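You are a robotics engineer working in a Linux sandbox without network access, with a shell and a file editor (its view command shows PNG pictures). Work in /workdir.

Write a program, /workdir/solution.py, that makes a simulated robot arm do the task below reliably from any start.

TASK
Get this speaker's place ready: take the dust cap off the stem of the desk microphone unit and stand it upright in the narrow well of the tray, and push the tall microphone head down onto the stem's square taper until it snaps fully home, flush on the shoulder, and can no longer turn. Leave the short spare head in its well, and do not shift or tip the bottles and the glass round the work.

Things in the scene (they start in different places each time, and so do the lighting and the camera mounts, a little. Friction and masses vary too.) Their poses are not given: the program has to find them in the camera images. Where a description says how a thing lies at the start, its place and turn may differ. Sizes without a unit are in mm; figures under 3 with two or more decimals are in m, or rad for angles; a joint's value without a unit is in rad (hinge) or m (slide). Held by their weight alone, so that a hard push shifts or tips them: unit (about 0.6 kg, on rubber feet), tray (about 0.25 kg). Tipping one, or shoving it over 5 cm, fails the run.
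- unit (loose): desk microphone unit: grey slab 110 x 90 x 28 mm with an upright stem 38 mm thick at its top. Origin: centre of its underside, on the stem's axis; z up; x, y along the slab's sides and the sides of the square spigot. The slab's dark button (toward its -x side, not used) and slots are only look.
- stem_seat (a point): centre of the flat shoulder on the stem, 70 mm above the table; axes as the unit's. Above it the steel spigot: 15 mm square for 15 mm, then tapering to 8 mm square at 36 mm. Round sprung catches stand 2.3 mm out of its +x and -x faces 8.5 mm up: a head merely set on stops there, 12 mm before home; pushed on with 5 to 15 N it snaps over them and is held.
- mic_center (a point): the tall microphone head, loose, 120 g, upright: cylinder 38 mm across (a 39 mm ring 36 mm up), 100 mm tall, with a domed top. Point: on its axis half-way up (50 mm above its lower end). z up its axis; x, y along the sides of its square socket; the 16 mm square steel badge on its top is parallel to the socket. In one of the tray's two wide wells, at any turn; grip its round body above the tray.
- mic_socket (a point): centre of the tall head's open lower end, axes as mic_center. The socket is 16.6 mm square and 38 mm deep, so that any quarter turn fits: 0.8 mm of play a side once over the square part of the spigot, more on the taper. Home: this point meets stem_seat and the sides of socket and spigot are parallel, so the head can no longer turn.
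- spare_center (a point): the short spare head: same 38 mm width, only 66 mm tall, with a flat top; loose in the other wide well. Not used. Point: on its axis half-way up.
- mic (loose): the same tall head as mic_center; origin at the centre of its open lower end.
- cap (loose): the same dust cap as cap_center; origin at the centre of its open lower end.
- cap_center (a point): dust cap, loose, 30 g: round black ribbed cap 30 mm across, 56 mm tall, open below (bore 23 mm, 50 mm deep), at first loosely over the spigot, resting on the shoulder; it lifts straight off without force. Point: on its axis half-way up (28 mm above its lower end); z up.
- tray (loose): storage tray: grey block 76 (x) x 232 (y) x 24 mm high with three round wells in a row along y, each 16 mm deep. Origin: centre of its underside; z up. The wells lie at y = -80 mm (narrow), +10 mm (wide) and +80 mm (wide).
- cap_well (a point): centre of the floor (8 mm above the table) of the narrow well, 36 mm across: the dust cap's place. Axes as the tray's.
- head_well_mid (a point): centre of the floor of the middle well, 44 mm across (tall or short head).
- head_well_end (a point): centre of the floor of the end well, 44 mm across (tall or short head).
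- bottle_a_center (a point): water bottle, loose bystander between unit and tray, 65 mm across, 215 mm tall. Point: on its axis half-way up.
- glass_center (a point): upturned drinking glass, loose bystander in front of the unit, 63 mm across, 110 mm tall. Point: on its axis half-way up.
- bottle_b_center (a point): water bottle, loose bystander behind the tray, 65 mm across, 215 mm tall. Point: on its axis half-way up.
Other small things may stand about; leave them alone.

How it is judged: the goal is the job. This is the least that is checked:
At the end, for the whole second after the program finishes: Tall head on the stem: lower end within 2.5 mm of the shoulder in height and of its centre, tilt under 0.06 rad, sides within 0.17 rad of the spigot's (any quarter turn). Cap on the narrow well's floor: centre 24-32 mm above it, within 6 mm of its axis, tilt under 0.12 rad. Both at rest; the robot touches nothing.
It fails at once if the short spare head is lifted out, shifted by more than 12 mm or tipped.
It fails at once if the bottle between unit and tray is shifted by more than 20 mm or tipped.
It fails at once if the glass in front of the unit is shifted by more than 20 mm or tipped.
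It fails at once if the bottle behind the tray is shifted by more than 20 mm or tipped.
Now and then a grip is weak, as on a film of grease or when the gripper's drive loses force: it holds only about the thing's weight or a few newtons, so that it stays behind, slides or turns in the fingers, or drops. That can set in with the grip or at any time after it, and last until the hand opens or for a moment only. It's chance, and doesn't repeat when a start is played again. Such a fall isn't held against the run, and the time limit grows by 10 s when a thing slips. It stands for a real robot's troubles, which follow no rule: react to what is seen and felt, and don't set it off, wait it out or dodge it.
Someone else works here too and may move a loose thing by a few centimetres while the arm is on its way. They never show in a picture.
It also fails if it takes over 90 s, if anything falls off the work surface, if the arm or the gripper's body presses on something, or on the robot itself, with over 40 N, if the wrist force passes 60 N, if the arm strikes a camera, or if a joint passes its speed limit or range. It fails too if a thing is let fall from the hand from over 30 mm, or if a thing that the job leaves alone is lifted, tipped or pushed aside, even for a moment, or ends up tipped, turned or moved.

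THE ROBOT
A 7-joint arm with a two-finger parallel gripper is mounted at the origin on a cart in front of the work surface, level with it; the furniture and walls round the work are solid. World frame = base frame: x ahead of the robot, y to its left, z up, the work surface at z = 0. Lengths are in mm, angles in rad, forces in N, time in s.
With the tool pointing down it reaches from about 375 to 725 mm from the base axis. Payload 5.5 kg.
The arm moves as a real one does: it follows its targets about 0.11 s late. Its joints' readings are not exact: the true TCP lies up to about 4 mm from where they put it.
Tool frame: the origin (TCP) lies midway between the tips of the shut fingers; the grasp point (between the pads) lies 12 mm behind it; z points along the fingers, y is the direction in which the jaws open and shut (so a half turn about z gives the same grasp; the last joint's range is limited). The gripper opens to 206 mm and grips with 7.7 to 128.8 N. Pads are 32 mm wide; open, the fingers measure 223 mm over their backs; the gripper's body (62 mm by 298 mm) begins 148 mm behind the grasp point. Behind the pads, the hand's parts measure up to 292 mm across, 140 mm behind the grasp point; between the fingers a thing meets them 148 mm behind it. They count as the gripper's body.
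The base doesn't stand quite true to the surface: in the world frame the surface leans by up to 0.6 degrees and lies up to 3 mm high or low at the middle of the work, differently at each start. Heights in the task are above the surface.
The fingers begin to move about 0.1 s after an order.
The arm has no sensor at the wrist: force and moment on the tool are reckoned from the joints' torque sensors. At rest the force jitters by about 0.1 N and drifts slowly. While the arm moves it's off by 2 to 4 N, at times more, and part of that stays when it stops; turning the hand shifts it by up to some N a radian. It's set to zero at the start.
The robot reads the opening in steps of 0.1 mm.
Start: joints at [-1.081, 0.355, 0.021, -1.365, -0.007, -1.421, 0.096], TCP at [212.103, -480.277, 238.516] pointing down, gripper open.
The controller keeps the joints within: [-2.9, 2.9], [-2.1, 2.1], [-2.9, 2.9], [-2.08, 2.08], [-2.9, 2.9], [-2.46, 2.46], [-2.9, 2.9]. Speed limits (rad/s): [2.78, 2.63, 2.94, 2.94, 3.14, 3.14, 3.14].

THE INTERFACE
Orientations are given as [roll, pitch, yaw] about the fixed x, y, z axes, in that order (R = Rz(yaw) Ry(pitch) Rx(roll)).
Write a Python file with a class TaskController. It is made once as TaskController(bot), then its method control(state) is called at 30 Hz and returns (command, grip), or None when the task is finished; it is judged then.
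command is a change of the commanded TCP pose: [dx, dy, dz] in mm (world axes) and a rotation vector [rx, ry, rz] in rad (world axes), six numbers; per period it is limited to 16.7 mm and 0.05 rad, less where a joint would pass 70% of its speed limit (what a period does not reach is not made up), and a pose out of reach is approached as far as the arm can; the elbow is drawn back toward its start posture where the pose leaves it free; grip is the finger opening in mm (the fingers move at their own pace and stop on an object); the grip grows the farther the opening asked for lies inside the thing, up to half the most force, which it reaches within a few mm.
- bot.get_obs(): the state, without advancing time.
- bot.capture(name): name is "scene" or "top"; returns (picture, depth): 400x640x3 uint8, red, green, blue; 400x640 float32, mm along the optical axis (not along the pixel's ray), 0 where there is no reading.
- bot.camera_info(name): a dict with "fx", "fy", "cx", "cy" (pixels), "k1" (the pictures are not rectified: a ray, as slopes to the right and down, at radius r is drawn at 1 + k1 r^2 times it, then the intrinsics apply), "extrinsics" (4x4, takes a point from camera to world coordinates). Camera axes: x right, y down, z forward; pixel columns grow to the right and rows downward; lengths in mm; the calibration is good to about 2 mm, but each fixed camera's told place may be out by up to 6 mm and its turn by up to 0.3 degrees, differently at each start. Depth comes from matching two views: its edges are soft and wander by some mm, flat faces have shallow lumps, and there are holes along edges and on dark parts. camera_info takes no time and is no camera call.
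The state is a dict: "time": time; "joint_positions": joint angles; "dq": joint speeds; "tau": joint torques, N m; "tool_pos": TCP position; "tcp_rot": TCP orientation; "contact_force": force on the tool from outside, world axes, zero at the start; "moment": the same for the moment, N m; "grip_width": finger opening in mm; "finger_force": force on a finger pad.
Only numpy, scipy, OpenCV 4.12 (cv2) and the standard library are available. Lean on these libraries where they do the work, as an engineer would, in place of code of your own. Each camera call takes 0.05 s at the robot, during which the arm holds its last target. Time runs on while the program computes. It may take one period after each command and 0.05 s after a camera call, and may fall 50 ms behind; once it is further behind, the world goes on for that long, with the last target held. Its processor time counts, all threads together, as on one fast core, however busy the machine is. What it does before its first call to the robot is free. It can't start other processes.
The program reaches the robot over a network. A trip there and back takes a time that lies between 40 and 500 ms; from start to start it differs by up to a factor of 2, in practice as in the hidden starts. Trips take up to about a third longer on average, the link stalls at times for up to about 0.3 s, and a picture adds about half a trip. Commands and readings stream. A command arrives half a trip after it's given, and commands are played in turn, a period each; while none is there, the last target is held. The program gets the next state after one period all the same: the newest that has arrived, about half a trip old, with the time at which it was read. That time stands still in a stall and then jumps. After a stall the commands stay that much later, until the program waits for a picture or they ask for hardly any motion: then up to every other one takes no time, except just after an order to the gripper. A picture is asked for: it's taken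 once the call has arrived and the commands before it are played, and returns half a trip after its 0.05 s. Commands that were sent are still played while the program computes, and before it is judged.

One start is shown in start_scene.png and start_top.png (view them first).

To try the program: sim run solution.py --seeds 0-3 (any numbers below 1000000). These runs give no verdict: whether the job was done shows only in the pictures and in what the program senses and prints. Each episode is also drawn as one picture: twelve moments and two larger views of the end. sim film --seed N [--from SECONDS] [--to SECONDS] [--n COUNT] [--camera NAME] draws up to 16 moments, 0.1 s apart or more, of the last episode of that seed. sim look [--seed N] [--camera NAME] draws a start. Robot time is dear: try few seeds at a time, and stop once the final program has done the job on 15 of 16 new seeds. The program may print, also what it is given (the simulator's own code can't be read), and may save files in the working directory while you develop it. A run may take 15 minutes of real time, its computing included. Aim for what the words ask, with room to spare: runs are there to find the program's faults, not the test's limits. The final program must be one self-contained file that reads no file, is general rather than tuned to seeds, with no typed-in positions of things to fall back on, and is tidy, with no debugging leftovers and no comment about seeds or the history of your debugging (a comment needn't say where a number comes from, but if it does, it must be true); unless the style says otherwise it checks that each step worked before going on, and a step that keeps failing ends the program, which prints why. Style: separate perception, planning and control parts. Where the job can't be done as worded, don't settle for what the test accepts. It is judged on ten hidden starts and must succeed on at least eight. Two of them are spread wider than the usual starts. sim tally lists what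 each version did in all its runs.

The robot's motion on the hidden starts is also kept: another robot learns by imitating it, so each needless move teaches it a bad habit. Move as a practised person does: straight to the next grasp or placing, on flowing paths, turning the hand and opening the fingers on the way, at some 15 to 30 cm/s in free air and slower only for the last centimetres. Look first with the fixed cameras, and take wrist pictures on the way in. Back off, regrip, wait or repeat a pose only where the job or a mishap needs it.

View /workdir/start_scene.png

View /workdir/start_top.png

```bash
cd /workdir; ls -la; sim --help; sim run --help; sim look --help; sim film --help; nproc; python3 -V
```

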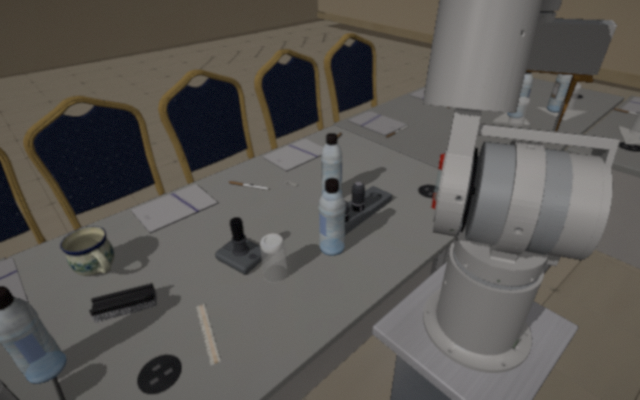

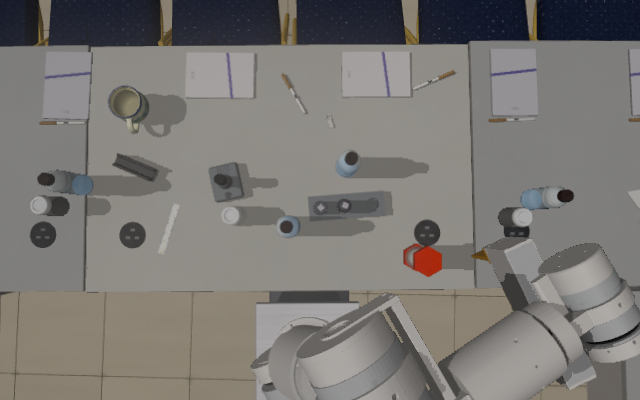

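```text
total 584
drwxr-xr-x  3 agent agent   4096 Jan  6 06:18 .
drwxr-xr-x 23 root  root    4096 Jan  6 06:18 ..
drwxr-xr-x  2 agent agent   4096 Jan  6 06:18 pics
-rw-r--r--  1 agent agent 300254 Jan  1  1970 start_scene.png
-rw-r--r--  1 agent agent 282444 Jan  1  1970 start_top.png
usage: sim [-h] {run,look,film,tally} ...

positional arguments:
  {run,look,film,tally}

options:
  -h, --help            show this help message and exit
usage: sim run [-h] [--seeds SEEDS] [--film] program

positional arguments:
  program

options:
  -h, --help     show this help message and exit
  --seeds SEEDS
  --film
usage: sim look [-h] [--seed SEED] [--camera CAMERA]

options:
  -h, --help       show this help message and exit
  --seed SEED
  --camera CAMERA
usage: sim film [-h] [--seed SEED] [--from START] [--to STOP] [--n N]
                [--camera CAMERA]

options:
  -h, --help       show this help message and exit
  --seed SEED
  --from START
  --to STOP
  --n N
  --camera CAMERA
4
Python 3.13.15
```

```bash
cd /workdir; mkdir -p dev data; cat > dev/probe.py <<'E'
import numpy as np, pickle, time, os
class TaskController:
    def __init__(s,bot):
        s.bot=bot
        d={'obs':bot.get_obs()}
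        for c in('top','scene'):
            d[c+'_info']=bot.camera_info(c)
            d[c]=[bot.capture(c) for i in range(3)]
            print(d[c+'_info'], bot.get_obs()['time'])
        print(d['obs'])
        n=len([f for f in os.listdir('/workdir/data') if f.startswith('p')])
        pickle.dump(d,open('/workdir/data/p%d_%d.pkl'%(n,os.getpid()),'wb'))
    def control(s,st):
        return None
E
sim run dev/probe.py --seeds 0-0; ls data pics; python3 -c "import matplotlib, PIL" ; pip list 2>/dev/null
```

```text
seed 0: ran (3.43 s)
  peaks (forces smoothed over 0.04 s; joint_speed as a share of its limit): {'wrist_N': 0.1, 'joint_speed': 0.0}
  printed:
    {'fx': 456.22284114918943, 'fy': 456.22284114918943, 'cx': 314.8384592309411, 'cy': 196.85089803383988, 'k1': -0.018876049386614017, 'extrinsics': array([[ 2.68843909e-03, -9.98404998e-01,  5.63935507e-02,
             4.21094357e+02],
           [-9.99988157e-01, -2.45536221e-03,  4.20192297e-03,
            -1.44205017e+01],
           [-4.05675431e-03, -5.64041795e-02, -9.98399775e-01,
             1.40584617e+03],
           [ 0.00000000e+00,  0.00000000e+00,  0.00000000e+00,
             1.00000000e+00]])} 0.9667
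    {'fx': 391.09738073789293, 'fy': 391.09738073789293, 'cx': 322.92213085970184, 'cy': 195.4283636000978, 'k1': 0.031061717924924893, 'extrinsics': array([[-7.23015383e-01, -3.79624395e-01,  5.77177680e-01,
            -1.65038850e+02],
           [-6.90337495e-01,  4.28629460e-01, -5.82847260e-01,
             5.92443888e+02],
           [-2.61323184e-02, -8.19854929e-01, -5.71974647e-01,
             7.10052027e+02],
           [ 0.00000000e+00,  0.00000000e+00,  0.00000000e+00,
             1.00000000e+00]])} 2.0333
    {'time': 0.0, 'joint_positions': array([-1.0805034 ,  0.35517074,  0.02126945, -1.36592586, -0.00733112,
           -1.42151717,  0.09551068]), 'dq': array([-0.00074664, -0.00031691, -0.00058343, -0.00030285,  0.00033709,
            0.00136474,  0.00020444]), 'tau': array([-2.56922753e-01, -6.36971638e+01, -3.64105838e+00,  3.80062633e+01,
           -2.19118788e+00,  7.51734467e-02,  2.12339827e-02]), 'tool_pos': array([ 211.96587951, -479.89019084,  238.10422399]), 'tcp_rot': array([-3.14153586e+00,  9.52979288e-04, -1.15497448e+00]), 'contact_force': array([0., 0., 0.]), 'moment': array([-0.0016267 , -0.00105221, -0.00244682]), 'finger_force': 0.0, 'grip_width': 205.547}
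1 run
data:
p0_884.pkl

pics:
Traceback (most recent call last):
  File "<string>", line 1, in <module>
    import matplotlib, PIL
ModuleNotFoundError: No module named 'matplotlib'
```

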